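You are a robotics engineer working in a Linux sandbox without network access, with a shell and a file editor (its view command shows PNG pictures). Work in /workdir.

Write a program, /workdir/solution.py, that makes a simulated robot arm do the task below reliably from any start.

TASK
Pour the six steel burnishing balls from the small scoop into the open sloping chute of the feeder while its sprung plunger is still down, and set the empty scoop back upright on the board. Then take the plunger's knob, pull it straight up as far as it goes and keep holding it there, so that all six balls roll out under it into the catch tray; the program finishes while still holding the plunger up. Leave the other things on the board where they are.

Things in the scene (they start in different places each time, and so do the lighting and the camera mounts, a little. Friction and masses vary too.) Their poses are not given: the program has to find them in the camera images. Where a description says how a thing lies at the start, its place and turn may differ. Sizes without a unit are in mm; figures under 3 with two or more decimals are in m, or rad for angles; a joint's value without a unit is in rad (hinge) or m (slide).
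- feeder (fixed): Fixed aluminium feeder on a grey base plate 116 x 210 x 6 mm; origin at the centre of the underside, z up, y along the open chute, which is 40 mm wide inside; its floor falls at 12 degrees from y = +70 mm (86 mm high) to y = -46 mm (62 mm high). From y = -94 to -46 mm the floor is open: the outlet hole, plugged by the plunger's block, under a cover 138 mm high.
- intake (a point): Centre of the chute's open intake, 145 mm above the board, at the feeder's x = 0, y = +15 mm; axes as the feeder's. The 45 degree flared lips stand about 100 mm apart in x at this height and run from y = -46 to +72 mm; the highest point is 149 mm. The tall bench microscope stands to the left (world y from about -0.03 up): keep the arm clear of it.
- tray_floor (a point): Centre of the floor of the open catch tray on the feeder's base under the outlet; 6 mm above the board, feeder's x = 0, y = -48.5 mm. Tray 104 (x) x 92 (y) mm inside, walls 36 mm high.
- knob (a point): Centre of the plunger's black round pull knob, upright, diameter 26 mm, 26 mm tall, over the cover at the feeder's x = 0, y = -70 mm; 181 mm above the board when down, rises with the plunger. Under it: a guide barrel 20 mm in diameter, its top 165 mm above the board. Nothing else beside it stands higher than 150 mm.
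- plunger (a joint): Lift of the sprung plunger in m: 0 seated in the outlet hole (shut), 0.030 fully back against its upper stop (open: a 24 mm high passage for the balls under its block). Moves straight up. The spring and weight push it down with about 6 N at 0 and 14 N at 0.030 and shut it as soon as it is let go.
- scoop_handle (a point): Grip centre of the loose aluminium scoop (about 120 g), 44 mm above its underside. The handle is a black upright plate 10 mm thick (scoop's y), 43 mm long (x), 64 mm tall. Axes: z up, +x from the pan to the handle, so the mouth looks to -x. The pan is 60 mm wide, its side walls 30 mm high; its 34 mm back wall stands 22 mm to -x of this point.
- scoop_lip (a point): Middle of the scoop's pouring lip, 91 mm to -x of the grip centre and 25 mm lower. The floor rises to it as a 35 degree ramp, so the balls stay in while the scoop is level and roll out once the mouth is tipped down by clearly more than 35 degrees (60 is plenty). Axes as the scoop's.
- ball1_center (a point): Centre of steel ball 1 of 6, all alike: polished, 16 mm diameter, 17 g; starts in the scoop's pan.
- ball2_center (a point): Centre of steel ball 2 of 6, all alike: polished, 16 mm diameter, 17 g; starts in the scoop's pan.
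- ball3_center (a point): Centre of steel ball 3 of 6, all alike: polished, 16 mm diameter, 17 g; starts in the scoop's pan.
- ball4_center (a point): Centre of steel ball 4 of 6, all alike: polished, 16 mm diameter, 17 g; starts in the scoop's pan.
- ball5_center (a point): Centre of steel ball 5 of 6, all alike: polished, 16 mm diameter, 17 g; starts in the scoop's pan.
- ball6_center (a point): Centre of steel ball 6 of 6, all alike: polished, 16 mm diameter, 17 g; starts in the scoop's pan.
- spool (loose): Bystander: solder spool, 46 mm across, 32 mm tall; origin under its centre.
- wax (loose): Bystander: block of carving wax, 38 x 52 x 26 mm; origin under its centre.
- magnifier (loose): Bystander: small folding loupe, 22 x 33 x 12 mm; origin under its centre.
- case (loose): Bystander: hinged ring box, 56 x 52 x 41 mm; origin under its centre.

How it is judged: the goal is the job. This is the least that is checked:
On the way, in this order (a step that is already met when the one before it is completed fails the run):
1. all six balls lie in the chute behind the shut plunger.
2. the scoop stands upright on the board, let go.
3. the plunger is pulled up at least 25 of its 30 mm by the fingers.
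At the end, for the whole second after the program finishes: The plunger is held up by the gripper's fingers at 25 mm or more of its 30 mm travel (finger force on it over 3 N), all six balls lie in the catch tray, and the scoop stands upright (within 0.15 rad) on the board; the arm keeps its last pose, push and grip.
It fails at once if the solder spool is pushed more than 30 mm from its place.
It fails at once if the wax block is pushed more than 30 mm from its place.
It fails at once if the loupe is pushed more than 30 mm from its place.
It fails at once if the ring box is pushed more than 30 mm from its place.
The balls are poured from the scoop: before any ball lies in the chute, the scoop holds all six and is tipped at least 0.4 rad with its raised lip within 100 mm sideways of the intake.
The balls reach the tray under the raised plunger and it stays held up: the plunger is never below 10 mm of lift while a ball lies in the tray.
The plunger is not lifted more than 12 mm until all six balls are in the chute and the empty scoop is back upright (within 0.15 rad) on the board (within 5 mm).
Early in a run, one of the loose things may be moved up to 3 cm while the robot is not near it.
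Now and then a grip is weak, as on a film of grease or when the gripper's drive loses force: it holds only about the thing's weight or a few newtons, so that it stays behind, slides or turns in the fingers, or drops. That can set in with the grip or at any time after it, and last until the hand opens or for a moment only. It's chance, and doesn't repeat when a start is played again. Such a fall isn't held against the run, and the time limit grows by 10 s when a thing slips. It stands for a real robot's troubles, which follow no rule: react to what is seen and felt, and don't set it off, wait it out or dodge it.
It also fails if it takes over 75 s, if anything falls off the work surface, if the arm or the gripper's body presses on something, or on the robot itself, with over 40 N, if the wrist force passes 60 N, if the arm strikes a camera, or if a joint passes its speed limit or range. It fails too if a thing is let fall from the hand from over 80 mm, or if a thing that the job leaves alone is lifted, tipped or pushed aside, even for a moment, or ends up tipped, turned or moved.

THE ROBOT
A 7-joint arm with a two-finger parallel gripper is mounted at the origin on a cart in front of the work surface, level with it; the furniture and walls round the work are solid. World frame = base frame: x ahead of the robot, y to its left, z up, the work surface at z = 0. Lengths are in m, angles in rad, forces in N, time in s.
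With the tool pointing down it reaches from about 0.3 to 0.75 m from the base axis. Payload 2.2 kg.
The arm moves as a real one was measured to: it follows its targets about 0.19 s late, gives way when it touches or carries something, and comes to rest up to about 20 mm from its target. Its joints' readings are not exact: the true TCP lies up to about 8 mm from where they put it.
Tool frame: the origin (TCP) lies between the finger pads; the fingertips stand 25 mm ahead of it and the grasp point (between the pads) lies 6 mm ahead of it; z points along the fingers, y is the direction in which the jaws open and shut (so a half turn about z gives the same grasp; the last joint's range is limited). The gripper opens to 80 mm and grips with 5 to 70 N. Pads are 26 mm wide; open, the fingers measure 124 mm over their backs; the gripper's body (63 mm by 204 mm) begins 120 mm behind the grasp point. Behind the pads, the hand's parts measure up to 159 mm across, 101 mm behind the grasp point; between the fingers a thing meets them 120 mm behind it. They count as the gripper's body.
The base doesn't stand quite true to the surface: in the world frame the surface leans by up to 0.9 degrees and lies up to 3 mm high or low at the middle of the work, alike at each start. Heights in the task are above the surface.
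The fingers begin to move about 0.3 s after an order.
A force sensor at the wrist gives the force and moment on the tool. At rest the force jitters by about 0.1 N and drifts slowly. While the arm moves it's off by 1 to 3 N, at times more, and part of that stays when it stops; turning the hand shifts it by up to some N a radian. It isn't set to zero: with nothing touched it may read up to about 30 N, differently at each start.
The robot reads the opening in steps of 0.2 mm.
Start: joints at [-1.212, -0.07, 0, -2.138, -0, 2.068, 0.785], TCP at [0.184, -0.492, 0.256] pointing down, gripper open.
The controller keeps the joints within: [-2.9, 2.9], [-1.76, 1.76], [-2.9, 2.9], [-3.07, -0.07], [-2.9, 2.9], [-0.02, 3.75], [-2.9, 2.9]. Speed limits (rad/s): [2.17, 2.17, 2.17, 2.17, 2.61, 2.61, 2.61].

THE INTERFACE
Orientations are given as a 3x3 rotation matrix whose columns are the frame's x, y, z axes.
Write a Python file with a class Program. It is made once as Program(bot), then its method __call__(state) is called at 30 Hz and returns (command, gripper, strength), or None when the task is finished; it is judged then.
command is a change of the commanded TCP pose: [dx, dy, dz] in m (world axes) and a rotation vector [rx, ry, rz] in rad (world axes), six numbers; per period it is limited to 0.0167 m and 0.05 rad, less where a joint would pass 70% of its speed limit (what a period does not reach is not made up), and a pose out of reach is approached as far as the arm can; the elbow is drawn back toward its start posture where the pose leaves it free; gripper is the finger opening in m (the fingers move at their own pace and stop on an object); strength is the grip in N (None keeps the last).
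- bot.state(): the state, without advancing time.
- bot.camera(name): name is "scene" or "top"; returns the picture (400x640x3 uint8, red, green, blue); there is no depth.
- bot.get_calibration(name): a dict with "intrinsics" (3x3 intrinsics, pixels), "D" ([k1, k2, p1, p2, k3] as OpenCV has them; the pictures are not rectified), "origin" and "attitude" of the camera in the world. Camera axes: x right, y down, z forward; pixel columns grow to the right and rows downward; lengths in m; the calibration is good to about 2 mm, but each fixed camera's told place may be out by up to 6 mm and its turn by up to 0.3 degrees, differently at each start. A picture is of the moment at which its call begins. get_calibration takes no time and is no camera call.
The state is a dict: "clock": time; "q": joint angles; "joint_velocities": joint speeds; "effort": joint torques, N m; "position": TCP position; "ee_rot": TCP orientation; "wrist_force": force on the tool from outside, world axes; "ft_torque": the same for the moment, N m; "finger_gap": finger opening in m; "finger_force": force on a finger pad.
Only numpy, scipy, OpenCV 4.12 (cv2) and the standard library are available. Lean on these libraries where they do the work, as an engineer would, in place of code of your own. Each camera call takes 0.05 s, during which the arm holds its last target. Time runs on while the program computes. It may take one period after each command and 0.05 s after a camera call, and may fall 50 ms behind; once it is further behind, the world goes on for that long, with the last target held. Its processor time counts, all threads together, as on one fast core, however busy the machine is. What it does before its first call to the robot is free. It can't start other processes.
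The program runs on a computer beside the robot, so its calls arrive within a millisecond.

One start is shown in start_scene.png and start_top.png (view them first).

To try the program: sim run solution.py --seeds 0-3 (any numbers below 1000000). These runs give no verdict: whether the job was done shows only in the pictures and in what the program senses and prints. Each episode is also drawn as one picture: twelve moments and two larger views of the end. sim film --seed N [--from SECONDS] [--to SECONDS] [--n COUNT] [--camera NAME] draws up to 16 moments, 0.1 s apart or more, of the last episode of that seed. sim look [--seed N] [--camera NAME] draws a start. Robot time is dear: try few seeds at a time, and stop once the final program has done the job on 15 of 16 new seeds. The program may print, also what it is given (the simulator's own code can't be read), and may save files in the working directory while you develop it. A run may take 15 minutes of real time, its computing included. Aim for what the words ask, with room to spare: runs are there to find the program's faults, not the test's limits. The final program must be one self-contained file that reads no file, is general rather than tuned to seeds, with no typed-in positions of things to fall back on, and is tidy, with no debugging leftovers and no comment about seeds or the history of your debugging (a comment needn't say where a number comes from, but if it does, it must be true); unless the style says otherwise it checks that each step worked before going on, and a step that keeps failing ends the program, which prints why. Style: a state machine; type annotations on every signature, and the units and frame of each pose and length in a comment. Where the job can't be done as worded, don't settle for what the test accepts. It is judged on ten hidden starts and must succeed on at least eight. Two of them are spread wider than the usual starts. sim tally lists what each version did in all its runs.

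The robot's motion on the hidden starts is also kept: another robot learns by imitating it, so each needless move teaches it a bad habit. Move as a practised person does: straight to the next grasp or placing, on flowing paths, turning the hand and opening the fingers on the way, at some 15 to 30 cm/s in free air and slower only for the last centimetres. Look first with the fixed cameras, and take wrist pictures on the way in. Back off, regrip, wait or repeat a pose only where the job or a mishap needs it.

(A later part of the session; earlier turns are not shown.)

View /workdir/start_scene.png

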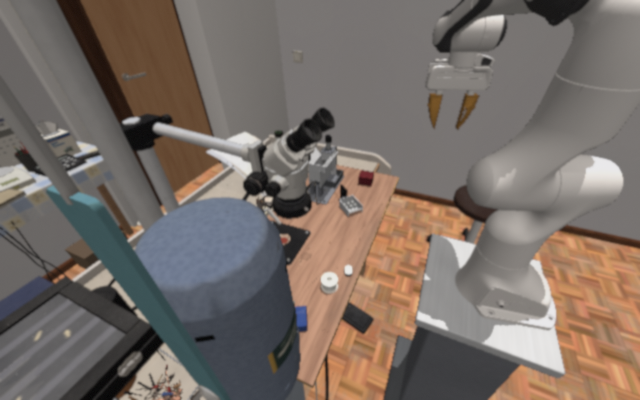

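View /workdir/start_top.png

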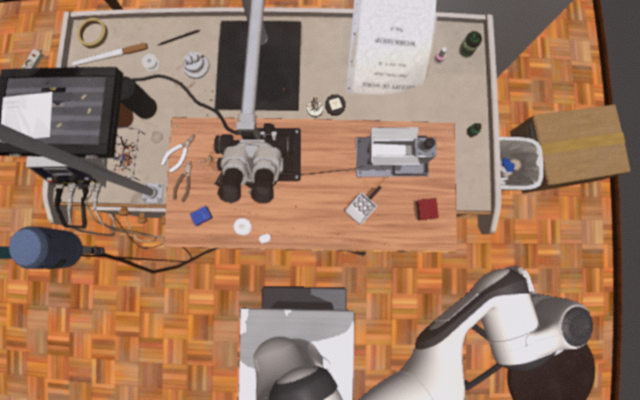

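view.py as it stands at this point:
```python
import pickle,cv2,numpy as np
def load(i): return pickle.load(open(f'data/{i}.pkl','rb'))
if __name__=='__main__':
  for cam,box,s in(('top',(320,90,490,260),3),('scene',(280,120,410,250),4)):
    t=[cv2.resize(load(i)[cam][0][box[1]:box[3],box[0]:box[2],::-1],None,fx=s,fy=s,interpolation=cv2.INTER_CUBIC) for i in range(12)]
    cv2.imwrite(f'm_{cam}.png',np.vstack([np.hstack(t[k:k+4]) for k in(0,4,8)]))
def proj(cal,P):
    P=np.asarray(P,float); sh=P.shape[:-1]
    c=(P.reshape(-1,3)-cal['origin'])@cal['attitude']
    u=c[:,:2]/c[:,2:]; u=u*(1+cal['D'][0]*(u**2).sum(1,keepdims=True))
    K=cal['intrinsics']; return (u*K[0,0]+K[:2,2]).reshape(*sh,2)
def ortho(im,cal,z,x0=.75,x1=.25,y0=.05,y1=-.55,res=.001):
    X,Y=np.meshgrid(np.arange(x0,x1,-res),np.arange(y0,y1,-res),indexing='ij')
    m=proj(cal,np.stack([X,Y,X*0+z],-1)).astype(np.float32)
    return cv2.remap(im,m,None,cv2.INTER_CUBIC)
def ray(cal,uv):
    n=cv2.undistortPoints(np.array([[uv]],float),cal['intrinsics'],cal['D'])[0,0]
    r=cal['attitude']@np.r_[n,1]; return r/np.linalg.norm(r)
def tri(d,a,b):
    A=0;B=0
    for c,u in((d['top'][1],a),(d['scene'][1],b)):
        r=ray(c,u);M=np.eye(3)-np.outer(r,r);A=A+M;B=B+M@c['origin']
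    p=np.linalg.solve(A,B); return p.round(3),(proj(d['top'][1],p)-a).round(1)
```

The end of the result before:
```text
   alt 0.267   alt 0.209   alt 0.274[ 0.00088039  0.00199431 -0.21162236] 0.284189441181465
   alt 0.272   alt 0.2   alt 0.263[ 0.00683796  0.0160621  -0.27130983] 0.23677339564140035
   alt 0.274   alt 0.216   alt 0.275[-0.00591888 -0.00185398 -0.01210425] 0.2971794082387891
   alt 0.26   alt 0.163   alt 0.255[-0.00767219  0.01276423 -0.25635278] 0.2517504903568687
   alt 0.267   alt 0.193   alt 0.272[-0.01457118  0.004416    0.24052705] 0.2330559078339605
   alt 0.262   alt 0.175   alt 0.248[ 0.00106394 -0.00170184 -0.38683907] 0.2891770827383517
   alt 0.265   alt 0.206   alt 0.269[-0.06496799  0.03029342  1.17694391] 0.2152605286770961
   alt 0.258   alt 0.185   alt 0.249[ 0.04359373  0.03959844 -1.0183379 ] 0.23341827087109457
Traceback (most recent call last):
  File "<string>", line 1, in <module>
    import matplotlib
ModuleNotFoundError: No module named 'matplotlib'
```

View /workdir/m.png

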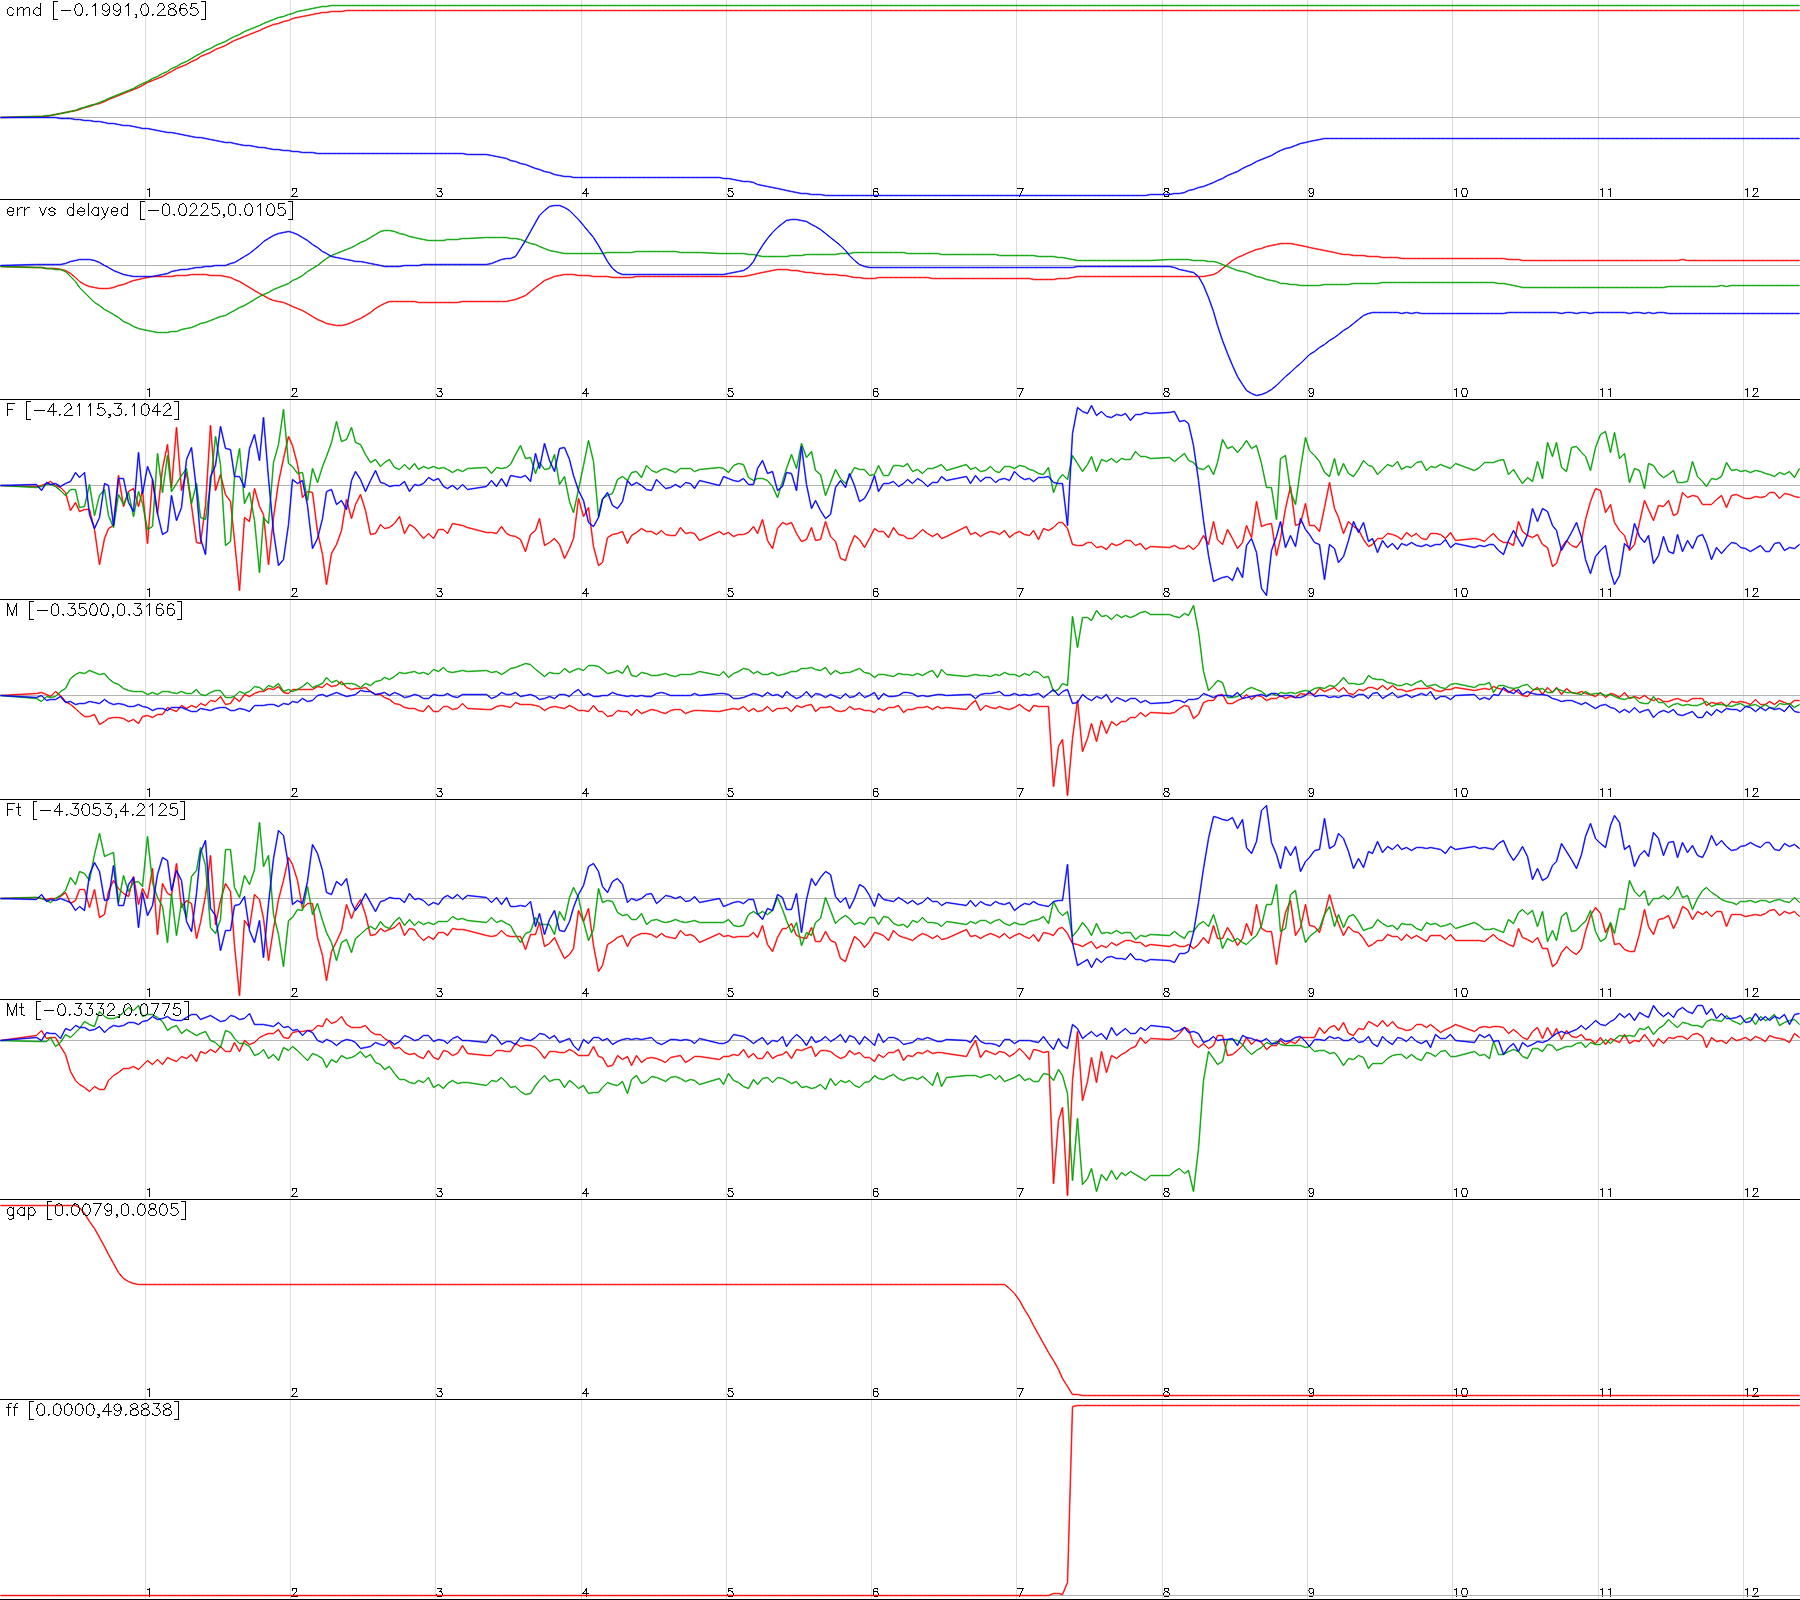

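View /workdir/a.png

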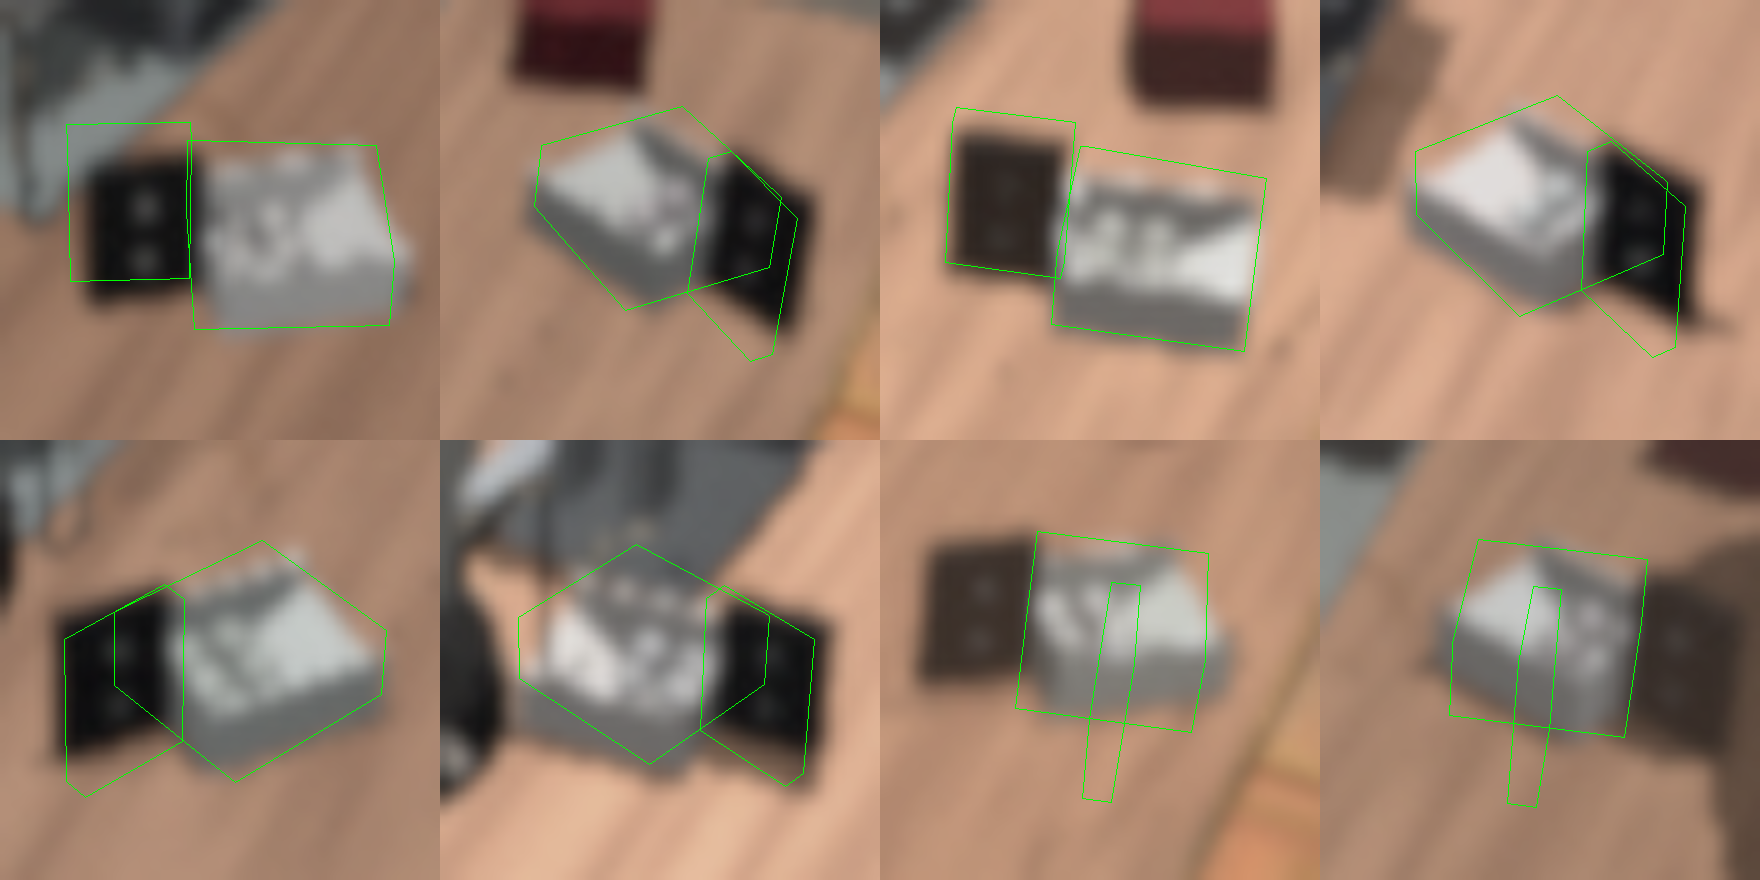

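```bash
cd /workdir; cat > solution.py <<'E'
"""Pour six balls from a scoop into a feeder, set the scoop back, and hold the plunger up.

Units are m, rad, N and s; the frame is the world frame unless a comment says otherwise.
A "spot" is [x, y, yaw] of a thing standing on the board.
A "pose" is [x, y, z, yaw, pitch] of the TCP: pitch turns the downward-pointing hand about its
jaw axis, which stays level throughout the job.
"""
from __future__ import annotations

import itertools
from collections import deque
from dataclasses import dataclass
from enum import Enum, auto
from typing import Any, Callable, Generator, Sequence

import cv2
import numpy as np
from scipy.interpolate import BSpline
from scipy.ndimage import map_coordinates
from scipy.optimize import least_squares
from scipy.spatial.transform import Rotation

Array = np.ndarray
cv2.setNumThreads(1)


# ---------------------------------------------------------------- geometry

def box(x: Sequence[float], y: Sequence[float], z: Sequence[float]) -> Array:
    """Grid of points in m from coordinates given in mm."""
    return np.array(list(itertools.product(x, y, z)), float) / 1000


def turn(yaw: Array | float, pitch: Array | float = 0.0) -> Array:
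    """Rz(yaw) Ry(pitch) for angles of any shape."""
    yaw, pitch = np.broadcast_arrays(yaw, pitch)
    c, s, cp, sp = np.cos(yaw), np.sin(yaw), np.cos(pitch), np.sin(pitch)
    rows = [c * cp, -s, c * sp, s * cp, c, s * sp, -sp, 0 * c, cp]
    return np.stack(rows, -1).reshape(*yaw.shape, 3, 3)


def tool_rotation(pose: Array) -> Array:
    return turn(pose[..., 3], pose[..., 4]) * [1, -1, -1]


def on_board(spot: Array, points: Array) -> Array:
    """World coordinates of points given in the frame of a thing at `spot`."""
    return points @ turn(spot[2]).T + [spot[0], spot[1], 0]


def wrap(angle: float) -> float:
    return (angle + np.pi) % (2 * np.pi) - np.pi


def ring(radius: float, count: int) -> Array:
    """Points of a circle in the xy plane, m."""
    a = np.linspace(0, 2 * np.pi, count, endpoint=False)
    return radius * np.c_[np.cos(a), np.sin(a), 0 * a]


# Scoop frame: origin on the underside below the grip centre, +x from the pan to the handle.
PAN = box((-91, -22), (-31, 31), (0, 31))
HANDLE = box((-21.5, 21.5), (-5, 5), (0, 64))
SCOOP = (PAN, HANDLE)
LIP = np.array([-0.091, 0.0, 0.019])
HANDLE_GAPS = (0.005, 0.014)        # finger openings that mean "holding the handle"

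# Feeder frame, as in the task. Each part is the convex hull of its points.
PLATE = box((-58, 58), (-105, 105), (0, 6))
HOPPER = np.vstack([box((-52, 52), (-46, 74), (147,)), box((-22, 22), (-46, 74), (116,))])
TOWER = box((-29, 29), (-100, -46), (60, 138))
TRAY = box((-54, 54), (-97, 0), (6, 36))
KNOB = box((-13, 13), (-83, -57), (138, 194))
FEEDER = (PLATE, HOPPER, TOWER, TRAY)
FEEDER_SOLIDS = (PLATE, TRAY, TOWER, KNOB, box((-54, 54), (-46, 76), (112, 149)),
                 box((-26, 26), (-46, 76), (0, 112)))
INTAKE = np.array([0.0, 0.015, 0.145])
KNOB_CENTRE = np.array([0.0, -0.070, 0.181])
KNOB_GAPS = (0.018, 0.030)          # finger openings that mean "holding the knob"

# World frame: the zone round the fixed microscope that the arm stays out of,
# and the part of the board that is searched.
MICROSCOPE = (box((395, 520), (25, 200), (340, 460)), box((455, 900), (10, 220), (0, 390)))
SEARCH_X, SEARCH_Y = (0.28, 0.74), (-0.50, 0.10)


# ---------------------------------------------------------------- arm model

# Modified DH rows (a, d, twist in quarter turns); the TCP lies TOOL_LENGTH along the last z axis.
DH = ((0, 0.333, 0), (0, 0, -1), (0, 0.316, 1), (0.0825, 0, 1), (-0.0825, 0.384, -1), (0, 0, 1),
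      (0.088, 0, 1))
TOOL_LENGTH, TOOL_TWIST = 0.2873, -0.785
Q_LOW = np.array([-2.9, -1.76, -2.9, -3.07, -2.9, -0.02, -2.9])
Q_HIGH = np.array([2.9, 1.76, 2.9, -0.07, 2.9, 3.75, 2.9])
# Spheres that cover the arm: link index, centre in that link's frame, radius.
ARM_SPHERES = ((2, (0.08, 0.06, 0), 0.065), (3, (0, 0, 0.05), 0.065), (3, (-0.08, 0.09, 0), 0.065),
               (4, (0, 0, -0.22), 0.065), (4, (0, 0.05, -0.16), 0.055), (4, (0, 0.08, -0.08), 0.045),
               (4, (0, 0.075, 0), 0.06), (5, (0, 0, 0), 0.06), (5, (0.088, 0.035, 0), 0.055),
               (5, (0.088, -0.02, 0), 0.055), (6, (0, 0, 0.07), 0.05), (6, (0.045, 0.045, 0.08), 0.03))
# Tool frame: outline points of the hand with the fingers at OPENING.
OPENING = 0.050
HAND = np.vstack([box((-32, 32), (-102, -51, 0, 51, 102), (-114,)), box((-32, 32), (-102, 102), (-175,)),
                  box((-15, 15), (-65, 65), (-95,)), box((-13, 13), (-45, 45), (-50,)),
                  box((-13, 13), (-32, 32), (25,))])
# Tool frame: the dark round cap on top of the wrist, used as a marker.
CAP_CENTRE, CAP_RADIUS = np.array([0.0, 0.0, -0.365]), 0.032


def link_frames(q: Array) -> tuple[Array, Array]:
    """Origins (n, 8, 3) and rotations (n, 8, 3, 3) of the seven links and the tool."""
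    origin, rot = np.zeros((len(q), 3)), np.tile(np.eye(3), (len(q), 1, 1))
    origins, rots = [], []
    for (a, d, s), spin in zip(DH + ((0, TOOL_LENGTH, 0),), turn(np.c_[q, np.full(len(q), TOOL_TWIST)].T)):
        c = 1 - abs(s)
        origin = origin + rot @ np.array([a, -s * d, c * d])
        rot = rot @ np.array([[1.0, 0, 0], [0, c, -s], [0, s, c]]) @ spin
        origins.append(origin)
        rots.append(rot)
    return np.stack(origins, 1), np.stack(rots, 1)


def arm_spheres(origins: Array, rots: Array) -> tuple[Array, Array]:
    """Centres (n, spheres, 3) and radii of the spheres that cover the arm."""
    centres = [origins[:, i] + rots[:, i] @ np.array(c, float) for i, c, _ in ARM_SPHERES]
    return np.stack(centres, 1), np.array([r for _, _, r in ARM_SPHERES])


def step_towards(q: Array, poses: Array) -> tuple[Array, Array]:
    """One damped least-squares step of the joints; also the pose error before the step."""
    origins, rots = link_frames(q)
    axes = rots[:, :7, :, 2]
    jac = np.concatenate([np.cross(axes, origins[:, 7:] - origins[:, :7]), 0.3 * axes], 2)
    twist = np.cross(rots[:, 7], tool_rotation(poses), axis=1).sum(2) / 2
    error = np.c_[poses[:, :3] - origins[:, 7], 0.3 * twist]
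    step = jac @ np.linalg.solve(jac.transpose(0, 2, 1) @ jac + 3e-4 * np.eye(6), error[..., None])
    return np.clip(q + step[..., 0], Q_LOW, Q_HIGH), np.linalg.norm(error, axis=1)


def clearance(points: Array, solids: Sequence[Array]) -> Array:
    """Signed distance of each point from the nearest of some axis-aligned boxes."""
    nearest = np.inf
    for solid in solids:
        low, high = solid.min(0), solid.max(0)
        x, y, z = (np.abs(points[..., k] - (low[k] + high[k]) / 2) - (high[k] - low[k]) / 2 for k in range(3))
        outside = np.sqrt(np.maximum(x, 0) ** 2 + np.maximum(y, 0) ** 2 + np.maximum(z, 0) ** 2)
        nearest = np.minimum(nearest, outside + np.minimum(np.maximum(np.maximum(x, y), z), 0))
    return nearest


# ---------------------------------------------------------------- vision

class Picture:
    """A picture from the top camera, with the arm's state at that moment.

    Things are found by their outlines in `neutral`, which is 0 on the reddish wood (lit or
    shaded) and 1 on anything grey or black.
    """

    def __init__(self, rgb: Array, calibration: dict[str, Any], state: dict[str, Any]) -> None:
        self.calibration, self.state = calibration, state
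        colour = rgb.astype(np.float32) + 5
        self.grey = cv2.cvtColor(colour, cv2.COLOR_RGB2GRAY)
        tint = np.log(colour[..., 2] / colour[..., 0])
        board = box(np.linspace(340, 680, 25), np.linspace(-430, 0, 25), (0,))
        wood = np.percentile(self.sample(tint, board), 25)
        self.neutral = np.clip((tint - wood - 0.07) / 0.42, 0, 1)

    def project(self, points: Array) -> Array:
        """Pixels (column, row) of world points."""
        cal = self.calibration
        local = (points - cal["origin"]) @ cal["attitude"]
        flat = local[..., :2] / local[..., 2:]
        flat = flat * (1 + cal["D"][0] * (flat ** 2).sum(-1, keepdims=True))
        return flat * np.diag(cal["intrinsics"])[:2] + cal["intrinsics"][:2, 2]

    def sample(self, image: Array, points: Array) -> Array:
        pixels = self.project(points)
        return map_coordinates(image, [pixels[..., 1], pixels[..., 0]], order=1, mode="nearest")

    def unhidden(self, points: Array) -> Array:
        """Which world points the arm does not hide from the camera."""
        origins, rots = link_frames(self.state["q"][None])
        centres, radii = arm_spheres(origins, rots)
        hand = box((0,), (-75, -25, 25, 75), (-140, -70)) @ rots[0, 7].T + origins[0, 7]
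        centres = np.vstack([centres[0], hand]) - self.calibration["origin"]
        rays = points - self.calibration["origin"]
        rays /= np.linalg.norm(rays, axis=1, keepdims=True)
        miss = np.linalg.norm(np.cross(rays[:, None], centres), axis=2)
        return (miss > np.r_[radii, np.full(len(hand), 0.04)] + 0.008).all(1)

    def outline_distance(self, parts: Sequence[Array], spot: Array, pixels: Array) -> Array:
        """Signed distance in pixels from the outline of a thing at `spot`."""
        distance = np.inf
        for part in parts:
            corners = self.project(on_board(spot, part))
            hull = corners[cv2.convexHull(corners.astype(np.float32), returnPoints=False)[:, 0]]
            edges = np.roll(hull, -1, 0) - hull
            normals = edges[:, ::-1] * [1, -1] / np.linalg.norm(edges, axis=1, keepdims=True)
            distance = np.minimum(distance, (pixels @ normals.T - (normals * hull).sum(1)).max(1))
        return distance

    def fit(self, parts: Sequence[Array], spot: Array) -> tuple[Array, float]:
        """Refine a spot against the picture; returns it with the mean misfit (0 to 1)."""
        for band in (5, 3):
            corners = self.project(on_board(spot, np.vstack(parts)))
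            low = np.maximum(corners.min(0) - band, 0).astype(int)
            high = np.minimum(corners.max(0) + band + 1, self.grey.shape[::-1]).astype(int)
            pixels = np.mgrid[low[0]:high[0], low[1]:high[1]].reshape(2, -1).T
            pixels = pixels[np.abs(self.outline_distance(parts, spot, pixels)) < band]
            seen = self.neutral[pixels[:, 1], pixels[:, 0]]
            result = least_squares(
                lambda s: 0.5 - 0.5 * np.tanh(self.outline_distance(parts, s, pixels) / (0.35 * band)) - seen,
                spot, loss="soft_l1", f_scale=0.2, x_scale=(0.01, 0.01, 0.2), max_nfev=10, ftol=1e-3)
            spot = result.x
        return spot, float(np.abs(result.fun).mean())

    def search(self, parts: Sequence[Array], yaws: Array, height: float) -> Array:
        """The spot where a thing's footprint, seen at `height`, best stands out from the wood."""
        cell = 0.004
        grid = np.stack(np.meshgrid(np.arange(*SEARCH_X, cell), np.arange(*SEARCH_Y, cell), [height],
                                    indexing="ij"), -1)[:, :, 0]
        plan = self.sample(self.neutral, grid)
        reach = int(np.linalg.norm(np.vstack(parts)[:, :2], axis=1).max() / cell) + 4
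        scores = []
        for yaw in yaws:
            inside = np.zeros((2 * reach + 1,) * 2, np.uint8)
            for part in parts:
                corners = (part @ turn(yaw).T)[:, 1::-1] / cell + reach
                cv2.fillConvexPoly(inside, cv2.convexHull((corners * 16).astype(np.int32)), 1, shift=4)
            around = cv2.dilate(inside, cv2.getStructuringElement(cv2.MORPH_ELLIPSE, (7, 7))) - inside
            scores.append(cv2.filter2D(plan, -1, np.float32(inside / inside.sum() - around / around.sum())))
        k, i, j = np.unravel_index(np.argmax(scores), np.shape(scores))
        return np.r_[grid[i, j, :2], yaws[k]]

    def find_feeder(self) -> Array | None:
        spot, misfit = self.fit(FEEDER, self.search([PLATE], np.linspace(-0.6, 0.6, 13), 0.05))
        return spot if misfit < 0.33 else None

    def find_scoop(self) -> Array | None:
        """The pan is nearly square, so the black handle settles which way the scoop faces."""
        rough = self.search(SCOOP, np.linspace(0, 2 * np.pi, 30, endpoint=False), 0.03)
        centre = on_board(rough, PAN.mean(0))
        spots = [np.r_[(centre - turn(yaw) @ PAN.mean(0))[:2], yaw] for yaw in rough[2] + np.arange(4) * np.pi / 2]
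        patch = box((-12, -4, 4, 12), (-4, 0, 4), (40,))
        darkness = [np.mean(self.sample(self.neutral, on_board(s, patch)) * 60
                            - self.sample(self.grey, on_board(s, patch))) for s in spots]
        spot, misfit = self.fit(SCOOP, spots[int(np.argmax(darkness))])
        return spot if misfit < 0.24 else None

    def camera_offset(self) -> Array | None:
        """How far [x, y] from where the joints put it this camera sees the wrist's cap."""
        rot = self.state["ee_rot"]
        if rot[2, 2] > -0.75:
            return None
        centre = self.state["position"] + rot @ CAP_CENTRE
        spokes = ring(1.0, 32) @ rot.T
        offset = np.zeros(3)
        for span, step in ((0.021, 0.003), (0.003, 0.0006), (0.0006, 0.0002)):
            steps = np.arange(-span, span + step / 2, step) * 1000
            trials = offset + box(steps, steps, (0,))
            inner, outer = (self.sample(self.grey, (centre + trials)[:, None] + spokes * (CAP_RADIUS + d))
                            for d in (-0.002, 0.002))
            contrast = np.minimum(np.log(outer / inner), 0.7).mean(1)
            offset = trials[contrast.argmax()]
        return offset[:2] if contrast.max() > 0.25 else None


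# ---------------------------------------------------------------- paths and planning

FAST, TURN_RATE = 0.28, 1.15        # m/s and rad/s in free air
ACCELERATION = 0.8                  # m/s^2
TURN_ARM = FAST / TURN_RATE         # m of path that one rad of turning counts for


def waypoint(pose: Array, speed: float = FAST) -> Array:
    """A pose followed by the speed allowed near it."""
    return np.r_[pose, speed]


def raised(pose: Array, height: float) -> Array:
    return pose + [0, 0, height, 0, 0]


def backed(pose: Array, distance: float) -> Array:
    """The pose drawn back along the fingers."""
    return pose - np.r_[distance * tool_rotation(pose)[:, 2], 0, 0]


def curve(waypoints: Array, count: int) -> Array:
    """Points of the smooth curve that rounds the corners of waypoints (..., n, 6)."""
    n = waypoints.shape[-2]
    degree = min(2, n - 1)
    knots = np.r_[[0] * degree, np.linspace(0, 1, n - degree + 1), [1] * degree]
    return BSpline(knots, np.eye(n), degree)(np.linspace(0, 1, count)) @ waypoints


def step_lengths(points: Array) -> Array:
    """Path lengths between curve points, in m, with turning counted in."""
    steps = np.diff(points, axis=-2)
    return np.maximum(np.linalg.norm(steps[..., :3], axis=-1), TURN_ARM * np.linalg.norm(steps[..., 3:5], axis=-1))


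def schedule(points: Array) -> Array:
    """The time at which each curve point is passed, starting and ending at rest."""
    lengths = step_lengths(points) + 1e-7
    along = np.r_[0, np.cumsum(lengths)]
    limits = np.r_[0, points[1:-1, 5], 0]
    speeds = np.sqrt((limits ** 2 + 2 * ACCELERATION * np.abs(along[:, None] - along)).min(1))
    return np.r_[0, np.cumsum(2 * lengths / (speeds[1:] + speeds[:-1]))]


def rate_routes(q: Array, routes: Array, feeder: Array, load: Array | None = None,
                clear_from: int = 0) -> tuple[Array, Array, Array]:
    """Play routes (n, steps, 6) on the arm model, starting from joints q (n, 7).

    `load` (n, points, 3) is what the hand carries, tool frame. Returns each route's cost in s
    (its duration plus penalties), its least clearance in m, and the joints at its end.
    """
    strain, arm, hand = np.zeros(len(q)), [], []
    carried = np.broadcast_to(HAND, (len(q), *HAND.shape))
    if load is not None:
        carried = np.concatenate([carried, load], 1)
    for poses in routes.transpose(1, 0, 2):
        for _ in range(3):
            q, error = step_towards(q, poses)
        margin = np.minimum(q - Q_LOW, Q_HIGH - q).min(1)
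        stretch = q[:, 3] + 1.0
        strain = np.maximum.reduce([strain, 400 * (error - 0.003), 15 * (0.25 - margin), 6 * stretch])
        centres, radii = arm_spheres(*link_frames(q))
        arm.append(centres)
        hand.append(poses[:, None, :3] + carried @ tool_rotation(poses).transpose(0, 2, 1))
    points = np.concatenate([np.stack(arm, 1), np.stack(hand, 1)], 2)[:, clear_from:]
    radii = np.r_[radii, np.zeros(carried.shape[1])]
    local = (points - [feeder[0], feeder[1], 0]) @ turn(feeder[2])
    from_feeder = (clearance(np.float32(local), FEEDER_SOLIDS) - radii).min((1, 2))
    from_microscope = (clearance(np.float32(points), MICROSCOPE) - radii).min((1, 2))
    crowding = (np.maximum(0.018 - from_feeder, 0) / 0.006) ** 2 + (np.maximum(0.05 - from_microscope, 0) / 0.02) ** 2
    duration = (step_lengths(routes) / routes[:, 1:, 5]).sum(1)
    return duration + crowding + strain, np.minimum(from_feeder, from_microscope), q


@dataclass
class ScoopPlan:
    reach: Array    # waypoints from the present pose to the grasp
    carry: Array    # waypoints from the grasp to the end of the pour
    clearance: float


GRIP_POINT = np.array([0.003, 0.0, 0.052])      # scoop frame: the TCP when the hand is upright
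# Tip of the scoop, height of its lip, and speed, as it arrives over the intake and pours.
POUR = ((0.20, 0.192, 0.22), (0.50, 0.176, 0.16), (0.80, 0.166, 0.12), (1.08, 0.163, 0.14))
POUR_THROW = 0.018                              # how far the balls fly beyond the lip


def plan_scoop(q: Array, start: Array, scoop: Array, feeder: Array) -> ScoopPlan:
    """Choose the hand's lean and side, the heading of the pour and the arc that leads to it."""
    reaches, carries, loads, owners = [], [], [], []
    outline = np.vstack([box((-91, -56, -22), (-31, 31), (0,)), box((-91,), (-31, 0, 31), (30,)), HANDLE[4:]])
    for half_turns, lean in itertools.product((-1, 0, 1, 2), np.radians([0, 12, -12, 24, -24, 36, -36])):
        yaw = start[3] + wrap(scoop[2] - start[3]) + half_turns * np.pi
        if abs(yaw - start[3]) > 1.3 * np.pi:
            continue
        side = (-1) ** half_turns
        grip = GRIP_POINT + [0.018 * max(np.sin(lean), 0), 0, 0]
        grasp = np.r_[on_board(scoop, grip), yaw, side * lean]
        above = backed(grasp, 0.13)
        midway = (start + above) / 2
        midway[2:] = max(midway[2], min(start[2], 0.24)), *(0.35 * start[3:] + 0.65 * above[3:])
        reaches.append([waypoint(start), waypoint(midway), waypoint(above), waypoint(backed(grasp, 0.05), 0.13),
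                        waypoint(grasp, 0.04)])
        load = (on_board(scoop, outline) - grasp[:3]) @ tool_rotation(grasp)
        for heading in feeder[2] + np.radians([-30, 0, 30, 60, 90, 120, 180]):
            swing = wrap(heading - scoop[2])
            target = on_board(feeder, INTAKE) + POUR_THROW * turn(heading)[:, 0]
            pour = [waypoint(np.r_[np.r_[target[:2], height] + turn(heading, -tip) @ (grip - LIP),
                                   yaw + swing, side * (lean - tip)], speed) for tip, height, speed in POUR]
            for share, height in ((0.3, 0.23), (0.0, 0.25), (0.0, 0.31)):
                corner = waypoint(grasp + share * (pour[0][:5] - grasp))
                corner[2] = height
                late = waypoint(0.4 * corner[:5] + 0.6 * pour[0][:5])
                carries.append([waypoint(grasp, 0.05), waypoint(raised(grasp, 0.03), 0.08),
                                waypoint(raised(grasp, 0.10)), corner, late, *pour])
                loads.append(load)
                owners.append(len(reaches) - 1)
    reaches, carries = np.array(reaches), np.array(carries)
    reach_cost, reach_gap, at_grasp = rate_routes(np.tile(q, (len(reaches), 1)), curve(reaches, 14), feeder)
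    reach_cost += 0.8 * np.abs(reaches[:, -1, 4])
    usable = np.flatnonzero(reach_cost[owners] <= np.sort(reach_cost)[5])
    owners, carries = np.array(owners)[usable], carries[usable]
    carry_cost, carry_gap, _ = rate_routes(at_grasp[owners], curve(carries, 22), feeder, np.array(loads)[usable], 2)
    best = np.argmin(reach_cost[owners] + 1.5 * carry_cost)
    return ScoopPlan(reaches[owners[best]], carries[best], min(reach_gap[owners[best]], carry_gap[best]))


def plan_knob(q: Array, start: Array, feeder: Array) -> Array:
    """Waypoints that draw the open fingers off the scoop's handle and put them round the knob."""
    routes = []
    for swing, pitch, share in itertools.product(np.radians(np.arange(-120, 121, 20)), (0, 0.25, -0.25), (0.25, 0)):
        grasp = np.r_[on_board(feeder, KNOB_CENTRE) + [0, 0, 0.004], start[3] + swing, pitch]
        above = backed(grasp, 0.085)
        corner = backed(start, 0.10) + share * (above - start)
        corner[2] = above[2]
        routes.append([waypoint(start, 0.12), waypoint(backed(start, 0.08)), waypoint(corner), waypoint(above),
                       waypoint(backed(grasp, 0.035), 0.11), waypoint(grasp, 0.04)])
    routes = np.array(routes)
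    cost, _, _ = rate_routes(np.tile(q, (len(routes), 1)), curve(routes, 18)[:, :-4], feeder)
    turning = np.abs(routes[:, -1, 3] - start[3])
    return routes[np.argmin(cost + 0.2 * turning + 3 * np.abs(routes[:, -1, 4]))]


# ---------------------------------------------------------------- servo

class Servo:
    """Turns a reference pose into commands and trims away the arm's standing error."""

    LAG, GAIN = 0.23, 2.5       # s, 1/s

    def __init__(self, state: dict[str, Any]) -> None:
        self.position, self.rotation = state["position"].copy(), state["ee_rot"].copy()   # as commanded
        self.pose = np.r_[self.position, np.arctan2(self.rotation[1, 0], self.rotation[0, 0]), 0]
        self.offset = np.zeros(2)       # [x, y] of the camera's world less the arm's, in use
        self.offset_goal = np.zeros(2)  # the same, as last measured
        self.trim = np.zeros(6)         # position and rotation vector added to the reference
        self.trimming = True
        self.history = deque([(state["clock"], self.pose.copy())], maxlen=20)

    def goal(self) -> Array:
        """The reference pose as the joints measure it."""
        return self.pose - np.r_[self.offset, 0, 0, 0]

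    def past(self, clock: float) -> Array:
        times, poses = zip(*self.history)
        return np.array([np.interp(clock, times, column) for column in np.transpose(poses)])

    def command(self, state: dict[str, Any]) -> Array:
        self.offset += 0.2 * (self.offset_goal - self.offset)
        goal = self.goal()
        self.history.append((state["clock"], goal))
        if self.trimming:
            due = self.past(state["clock"] - self.LAG)
            motion = (goal - due) / self.LAG
            error = due[:3] - state["position"]
            # Error along the path is mostly lag, so it is trimmed only near rest.
            error -= motion[:3] * (motion[:3] @ error) / (motion[:3] @ motion[:3] + 0.02 ** 2)
            twist = Rotation.from_matrix(tool_rotation(due) @ state["ee_rot"].T).as_rotvec()
            twist /= 1 + (motion[3:] @ motion[3:]) / 0.2 ** 2
            error /= 1 + (motion[:3] @ motion[:3]) / 0.2 ** 2
            limit = np.repeat([0.025, 0.06], 3)
            self.trim = np.clip(self.trim + self.GAIN / 30 * np.r_[error, twist], -limit, limit)
        move = goal[:3] + self.trim[:3] - self.position
        aim = Rotation.from_rotvec(self.trim[3:]).as_matrix() @ tool_rotation(goal)
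        spin = Rotation.from_matrix(aim @ self.rotation.T).as_rotvec()
        share = 1 / max(1, np.linalg.norm(move) / 0.0165, np.linalg.norm(spin) / 0.0495)
        self.position += share * move
        self.rotation = Rotation.from_rotvec(share * spin).as_matrix() @ self.rotation
        return share * np.r_[move, spin]


# ---------------------------------------------------------------- state machine

class Step(Enum):
    SURVEY = auto()
    REACH_SCOOP = auto()
    GRIP_SCOOP = auto()
    POUR = auto()
    SET_DOWN = auto()
    REACH_KNOB = auto()
    GRIP_KNOB = auto()
    PULL = auto()
    HOLD = auto()
    DONE = auto()


class GiveUp(Exception):
    """The job cannot go on; the message says why."""


Action = Generator[None, None, Any]     # yields once per control period
Handler = Generator[None, None, Step]   # the same, and returns the next step


class Program:
    def __init__(self, bot: Any) -> None:
        self.bot = bot
        self.state = bot.state()
        self.servo = Servo(self.state)
        self.opening, self.strength = 0.08, 60.0
        self.forces = deque(maxlen=30)
        self.step = Step.SURVEY
        self.machine = self.run()

    def __call__(self, state: dict[str, Any]) -> tuple[Array, float, float] | None:
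        self.state = state
        self.forces.append(np.r_[state["wrist_force"], state["ft_torque"]])
        try:
            next(self.machine)
        except StopIteration:
            return None
        except GiveUp as reason:
            print(f"Stopped in {self.step.name}: {reason}")
            return None
        return self.servo.command(self.state), self.opening, self.strength

    def run(self) -> Action:
        while self.step is not Step.DONE:
            self.step = yield from getattr(self, self.step.name.lower())()

    # -- sensing and moving

    def look(self) -> Picture:
        state = self.bot.state()
        picture = Picture(self.bot.camera("top"), self.bot.get_calibration("top"), state)
        self.state = self.bot.state()
        return picture

    def wrench(self, count: int) -> Array:
        return np.mean(list(self.forces)[-count:], axis=0)

    def tcp(self) -> Array:
        return self.state["position"] + np.r_[self.servo.offset, 0]

    def wait(self, seconds: float, until: Callable[[], bool] = lambda: False) -> Action:
        end = self.state["clock"] + seconds
        while self.state["clock"] < end:
            if until():
                return True
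            yield
        return False

    def follow(self, waypoints: Array, until: Callable[[], bool] = lambda: False) -> Action:
        points = curve(np.array(waypoints), 120)
        times = schedule(points)
        self.state = self.bot.state()
        start = self.state["clock"] - 1 / 30
        while not until():
            now = self.state["clock"] - start
            self.servo.pose = np.array([np.interp(now, times, column) for column in points.T[:5]])
            yield
            if now >= times[-1]:
                return False
        return True

    def arrived(self) -> bool:
        return np.linalg.norm(self.tcp() - self.servo.pose[:3]) < 0.003

    def align(self, picture: Picture) -> None:
        offset = picture.camera_offset()
        if offset is not None:
            self.servo.offset_goal = offset

    def close(self, gaps: tuple[float, float]) -> Action:
        self.opening = 0.0
        yield from self.wait(0.3)
        self.servo.trimming = False
        yield from self.wait(1.2, lambda: self.state["finger_force"] > 0.8 * self.strength)
        return gaps[0] < self.state["finger_gap"] < gaps[1]

    # -- steps

    def survey(self) -> Handler:
        picture = self.look()
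        self.feeder, self.scoop = picture.find_feeder(), picture.find_scoop()
        self.plan = plan_scoop(self.state["q"], self.servo.pose, self.scoop, self.feeder)
        yield
        return Step.REACH_SCOOP

    def reach_scoop(self) -> Handler:
        self.opening = OPENING
        due = self.state["clock"] + 0.7

        def watch() -> bool:
            nonlocal due
            if self.state["clock"] > due and self.servo.pose[2] > 0.075:
                self.align(self.look())
                due = self.state["clock"] + 0.35
            return False

        yield from self.follow(self.plan.reach, watch)
        yield from self.wait(0.8, self.arrived)
        return Step.GRIP_SCOOP

    def grip_scoop(self) -> Handler:
        yield from self.close(HANDLE_GAPS)
        return Step.POUR

    def pour(self) -> Handler:
        self.servo.trimming = True
        yield from self.follow(self.plan.carry)
        yield from self.wait(0.5)
        return Step.SET_DOWN

    def set_down(self) -> Handler:
        route = self.plan.carry[::-1].copy()
        route[:-2, 5] = FAST
        yield from self.follow(route)
        yield from self.wait(0.5)
        self.opening = OPENING
        yield from self.wait(1, lambda: self.state["finger_gap"] > 0.025)
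        return Step.REACH_KNOB

    def reach_knob(self) -> Handler:
        route = plan_knob(self.state["q"], self.servo.pose, self.feeder)
        due = self.state["clock"] + 0.7

        def watch() -> bool:
            nonlocal due
            if self.state["clock"] > due:
                self.align(self.look())
                due = self.state["clock"] + 0.35
            return False

        yield from self.follow(route, watch)
        yield from self.wait(0.8, self.arrived)
        return Step.GRIP_KNOB

    def grip_knob(self) -> Handler:
        self.strength = 70.0
        self.rest = self.wrench(3)
        yield from self.close(KNOB_GAPS)
        return Step.PULL

    def pull(self) -> Handler:
        end = self.state["clock"] + 4
        while self.rest[2] - self.wrench(2)[2] < 21 and self.state["clock"] < end:
            self.servo.pose = raised(self.servo.pose, 0.04 / 30)
            yield
        return Step.HOLD

    def hold(self) -> Handler:
        yield from self.wait(1.5)
        return Step.DONE
E
cat > dbg_tail.py <<'E'

import pickle, os, time
_P=Program
class Program(_P):
    def __init__(s,bot):
        s.log=[];s.pics=[];s.last=None
        class B:
            state=staticmethod(bot.state);get_calibration=staticmethod(bot.get_calibration)
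            @staticmethod
            def camera(n):
                st=bot.state();im=bot.camera(n);s.pics.append((n,im,bot.get_calibration(n),st,s.step.name));return im
        super().__init__(B)
    def __call__(s,st):
        if 'inject' in globals(): inject(s,st)
        r=super().__call__(st)
        if s.step is not s.last:
            print(f"{st['clock']:.2f} {s.step.name} gap {st['finger_gap']*1e3:.1f} off {np.round(s.servo.offset*1e3,1)} err {np.round((s.tcp()-s.servo.pose[:3])*1e3,1)}");s.last=s.step
        s.log.append((st,s.servo.goal(),s.servo.trim.copy(),s.step.name))
        if r is None:
            s.bot.camera('top');s.bot.camera('scene');os.makedirs('d',exist_ok=True)
            pickle.dump(dict(log=s.log,pics=s.pics,feeder=getattr(s,'feeder',None),scoop=getattr(s,'scoop',None)),open('d/last.pkl','wb'))
        elif 'tamper' in globals(): r=tamper(s,st,r)
        return r
E
cat > go.sh <<'E'
#!/bin/bash
cat solution.py dbg_tail.py $EXTRA > dbg.py; mkdir -p runs
for i in "$@"; do sim run dbg.py --seeds $i | grep -v '^1 run'; mv d/last.pkl runs/$i.pkl; done
E
chmod +x go.sh
cat > tplan.py <<'E'
from solution import *
from view import load
import time,sys
for i in range(24):
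    d=load(i);t=time.time();p=Picture(*d['top'],d['st']);f=p.find_feeder();s=p.find_scoop();t1=time.time()
    P=plan_scoop(d['st']['q'],Servo(d['st']).pose,s,f);t2=time.time()
    c,g,q=rate_routes(d['st']['q'][None],curve(P.reach[None],14),f)
    c2,g2,q2=rate_routes(q,curve(P.carry[None],22),f)
    K=plan_knob(q[0],P.reach[-1,:5],f);t3=time.time()
    c3,g3,q3=rate_routes(q,curve(K[None],18)[:,:-4],f)
    D=np.degrees
    print(i,s.round(2),'yaw %.0f lean %.0f swing %.0f hd %.0f z %.2f'%(D(P.reach[-1,3]-P.reach[0,3]),D(P.reach[-1,4])*np.cos(P.reach[-1,3]-s[2]),D(P.carry[-1,3]-P.carry[0,3]),D(wrap(s[2]+P.carry[-1,3]-P.carry[0,3]-f[2])),P.carry[3,2]),'clr %.0f'%(P.clearance*1e3),'cost',np.r_[c,c2,c3].round(1),'T',[round(float(schedule(curve(x,120))[-1]),1) for x in(P.reach,P.carry,K)],q2[0,3:].round(1),'knob %.0f %.0f %.0f'%(D(K[-1,3]-K[0,3]),D(K[-1,4]),g3[0]*1e3),np.round([t1-t,t2-t1,t3-t2],2))
E
OMP_NUM_THREADS=1 python3 tplan.py
```

```text
0 [ 0.49 -0.24  5.52] yaw 26 lean 0 swing 62 hd 30 z 0.23 clr 3 cost [2.7 3.1 1.4] T [2.7, 3.4, 2.2] [-2.2  1.1  2.8 -1.2] knob 0 0 20 [0.12 0.11 0.06]
1 [ 0.36 -0.22  2.07] yaw 8 lean 0 swing -18 hd 90 z 0.23 clr 3 cost [2.5 3.  1.6] T [2.5, 3.3, 2.4] [-1.1  0.4  1.2  1.8] knob 0 0 28 [0.12 0.1  0.06]
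2 [ 0.51 -0.13  0.67] yaw -72 lean -36 swing 12 hd 60 z 0.23 clr 3 cost [3.  3.  1.6] T [2.8, 3.1, 2.4] [-1.8  1.4  1.6  1.5] knob 20 0 16 [0.12 0.1  0.06]
3 [ 0.36 -0.25  2.72] yaw 45 lean 0 swing -94 hd 60 z 0.23 clr 3 cost [2.4 3.6 1.7] T [2.4, 3.8, 2.5] [-1.6  0.8  1.8  1.9] knob 0 0 28 [0.12 0.1  0.06]
4 [ 0.42 -0.33  4.48] yaw -34 lean 0 swing 123 hd 30 z 0.23 clr 3 cost [2.4 4.  1.4] T [2.3, 4.3, 2.2] [-2.2  0.7  2.9 -1. ] knob 0 0 21 [0.12 0.1  0.06]
5 [ 0.4  -0.2   4.52] yaw -31 lean 24 swing 111 hd 0 z 0.23 clr 3 cost [2.5 3.9 1.4] T [2.4, 4.1, 2.2] [-2.4  1.   2.6 -0.6] knob 0 0 20 [0.11 0.1  0.06]
6 [ 0.44 -0.17  4.69] yaw -22 lean 12 swing 119 hd 30 z 0.23 clr 3 cost [2.7 3.9 1.5] T [2.6, 4.2, 2.4] [-2.1  0.6  2.7 -0.7] knob 0 0 26 [0.11 0.1  0.06]
7 [ 0.45 -0.21  0.22] yaw 82 lean 0 swing 41 hd 60 z 0.23 clr 3 cost [2.8 3.  1.5] T [2.7, 3.2, 2.3] [-1.7  0.8  1.9 -1.3] knob 0 0 28 [0.12 0.09 0.06]
8 [ 0.4  -0.28  4.21] yaw -49 lean 0 swing 125 hd 0 z 0.23 clr 3 cost [2.4 4.  1.4] T [2.4, 4.3, 2.3] [-2.4  2.   2.6 -1.5] knob 0 0 29 [0.12 0.11 0.06]
9 [ 0.41 -0.15  2.78] yaw 49 lean -24 swing -93 hd 60 z 0.23 clr 3 cost [2.8 3.6 1.6] T [2.8, 3.8, 2.4] [-1.5  1.1  1.6  1.7] knob 0 0 28 [0.11 0.1  0.06]
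10 [ 0.43 -0.26  0.82] yaw -63 lean -12 swing 35 hd 90 z 0.23 clr 3 cost [2.5 3.1 1.4] T [2.5, 3.4, 2.2] [-1.5  0.8  1.5  1.8] knob 20 0 28 [0.12 0.1  0.06]
11 [ 0.39 -0.25  4.55] yaw -30 lean 0 swing 118 hd 30 z 0.23 clr 3 cost [2.5 3.9 1.5] T [2.4, 4.2, 2.3] [-2.3  1.   3.  -1.2] knob 0 0 30 [0.12 0.1  0.06]
12 [ 0.48 -0.3   5.95] yaw 50 lean -24 swing 42 hd 30 z 0.31 clr 3 cost [2.5 6.  1.3] T [2.5, 3.8, 2.1] [-2.6  2.1  2.  -1.9] knob 0 0 28 [0.12 0.11 0.06]
13 [ 0.5  -0.06  0.87] yaw -61 lean -36 swing 4 hd 60 z 0.23 clr 3 cost [3.9 3.8 2.6] T [3.0, 3.3, 2.5] [-1.7  1.3  1.6  1.6] knob 20 0 28 [0.12 0.1  0.06]
14 [ 0.39 -0.19  2.83] yaw 52 lean 0 swing -98 hd 60 z 0.23 clr 3 cost [2.6 3.6 1.7] T [2.6, 3.9, 2.5] [-1.6  0.7  1.7  1.9] knob 0 0 28 [0.12 0.1  0.06]
15 [ 0.5  -0.22  1.37] yaw -32 lean -12 swing 1 hd 90 z 0.23 clr -1 cost [12.7 12.8 11.3] T [2.7, 3.1, 2.2] [-1.1  0.7  1.4  1.9] knob 0 0 -1 [0.12 0.09 0.06]
16 [ 0.52 -0.33  1.46] yaw -27 lean 0 swing 3 hd 90 z 0.31 clr 3 cost [2.6 3.6 1.2] T [2.6, 3.9, 2.0] [-1.5  0.6  1.5  1.8] knob 0 0 29 [0.11 0.09 0.06]
17 [ 0.42 -0.18  4.83] yaw -14 lean 0 swing 80 hd 0 z 0.23 clr 3 cost [2.9 3.5 1.6] T [2.7, 3.7, 2.4] [-2.3  2.   2.8 -1.6] knob 0 0 27 [0.12 0.1  0.06]
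18 [ 0.44 -0.12  2.38] yaw 26 lean -24 swing -86 hd 60 z 0.23 clr 3 cost [2.9 3.5 1.7] T [2.9, 3.7, 2.5] [-1.6  1.2  1.7  1.7] knob 0 0 29 [0.11 0.1  0.06]
19 [ 0.45 -0.08  4.76] yaw -18 lean 12 swing 47 hd -30 z 0.23 clr -5 cost [17.8 18.9 16.2] T [3.0, 3.4, 2.2] [-2.4 -1.5  3.   2.6] knob 0 0 -1 [0.11 0.1  0.06]
20 [ 0.47 -0.18  1.53] yaw -23 lean -12 swing 3 hd 90 z 0.23 clr 3 cost [7.5 7.5 6. ] T [2.7, 3.1, 2.2] [-1.2  0.7  1.3  1.8] knob 0 0 5 [0.12 0.09 0.06]
21 [ 0.48 -0.15  3.22] yaw 74 lean 36 swing -6 hd -180 z 0.23 clr 3 cost [5.8 5.8 4.7] T [2.8, 3.1, 2.6] [-0.9 -0.   1.2  0.3] knob 0 0 29 [0.11 0.09 0.06]
22 [ 0.42 -0.19  0.67] yaw -72 lean -36 swing -5 hd 30 z 0.23 clr 3 cost [2.7 3.2 1.6] T [2.6, 3.5, 2.4] [-2.3  1.9  1.7  1.2] knob 20 0 29 [0.11 0.09 0.06]
23 [ 0.45 -0.12  1.  ] yaw -53 lean -36 swing -30 hd 30 z 0.23 clr 3 cost [2.8 4.6 1.4] T [2.7, 3.3, 2.2] [-2.5  2.1  1.7  1.1] knob 20 0 29 [0.11 0.09 0.06]
```

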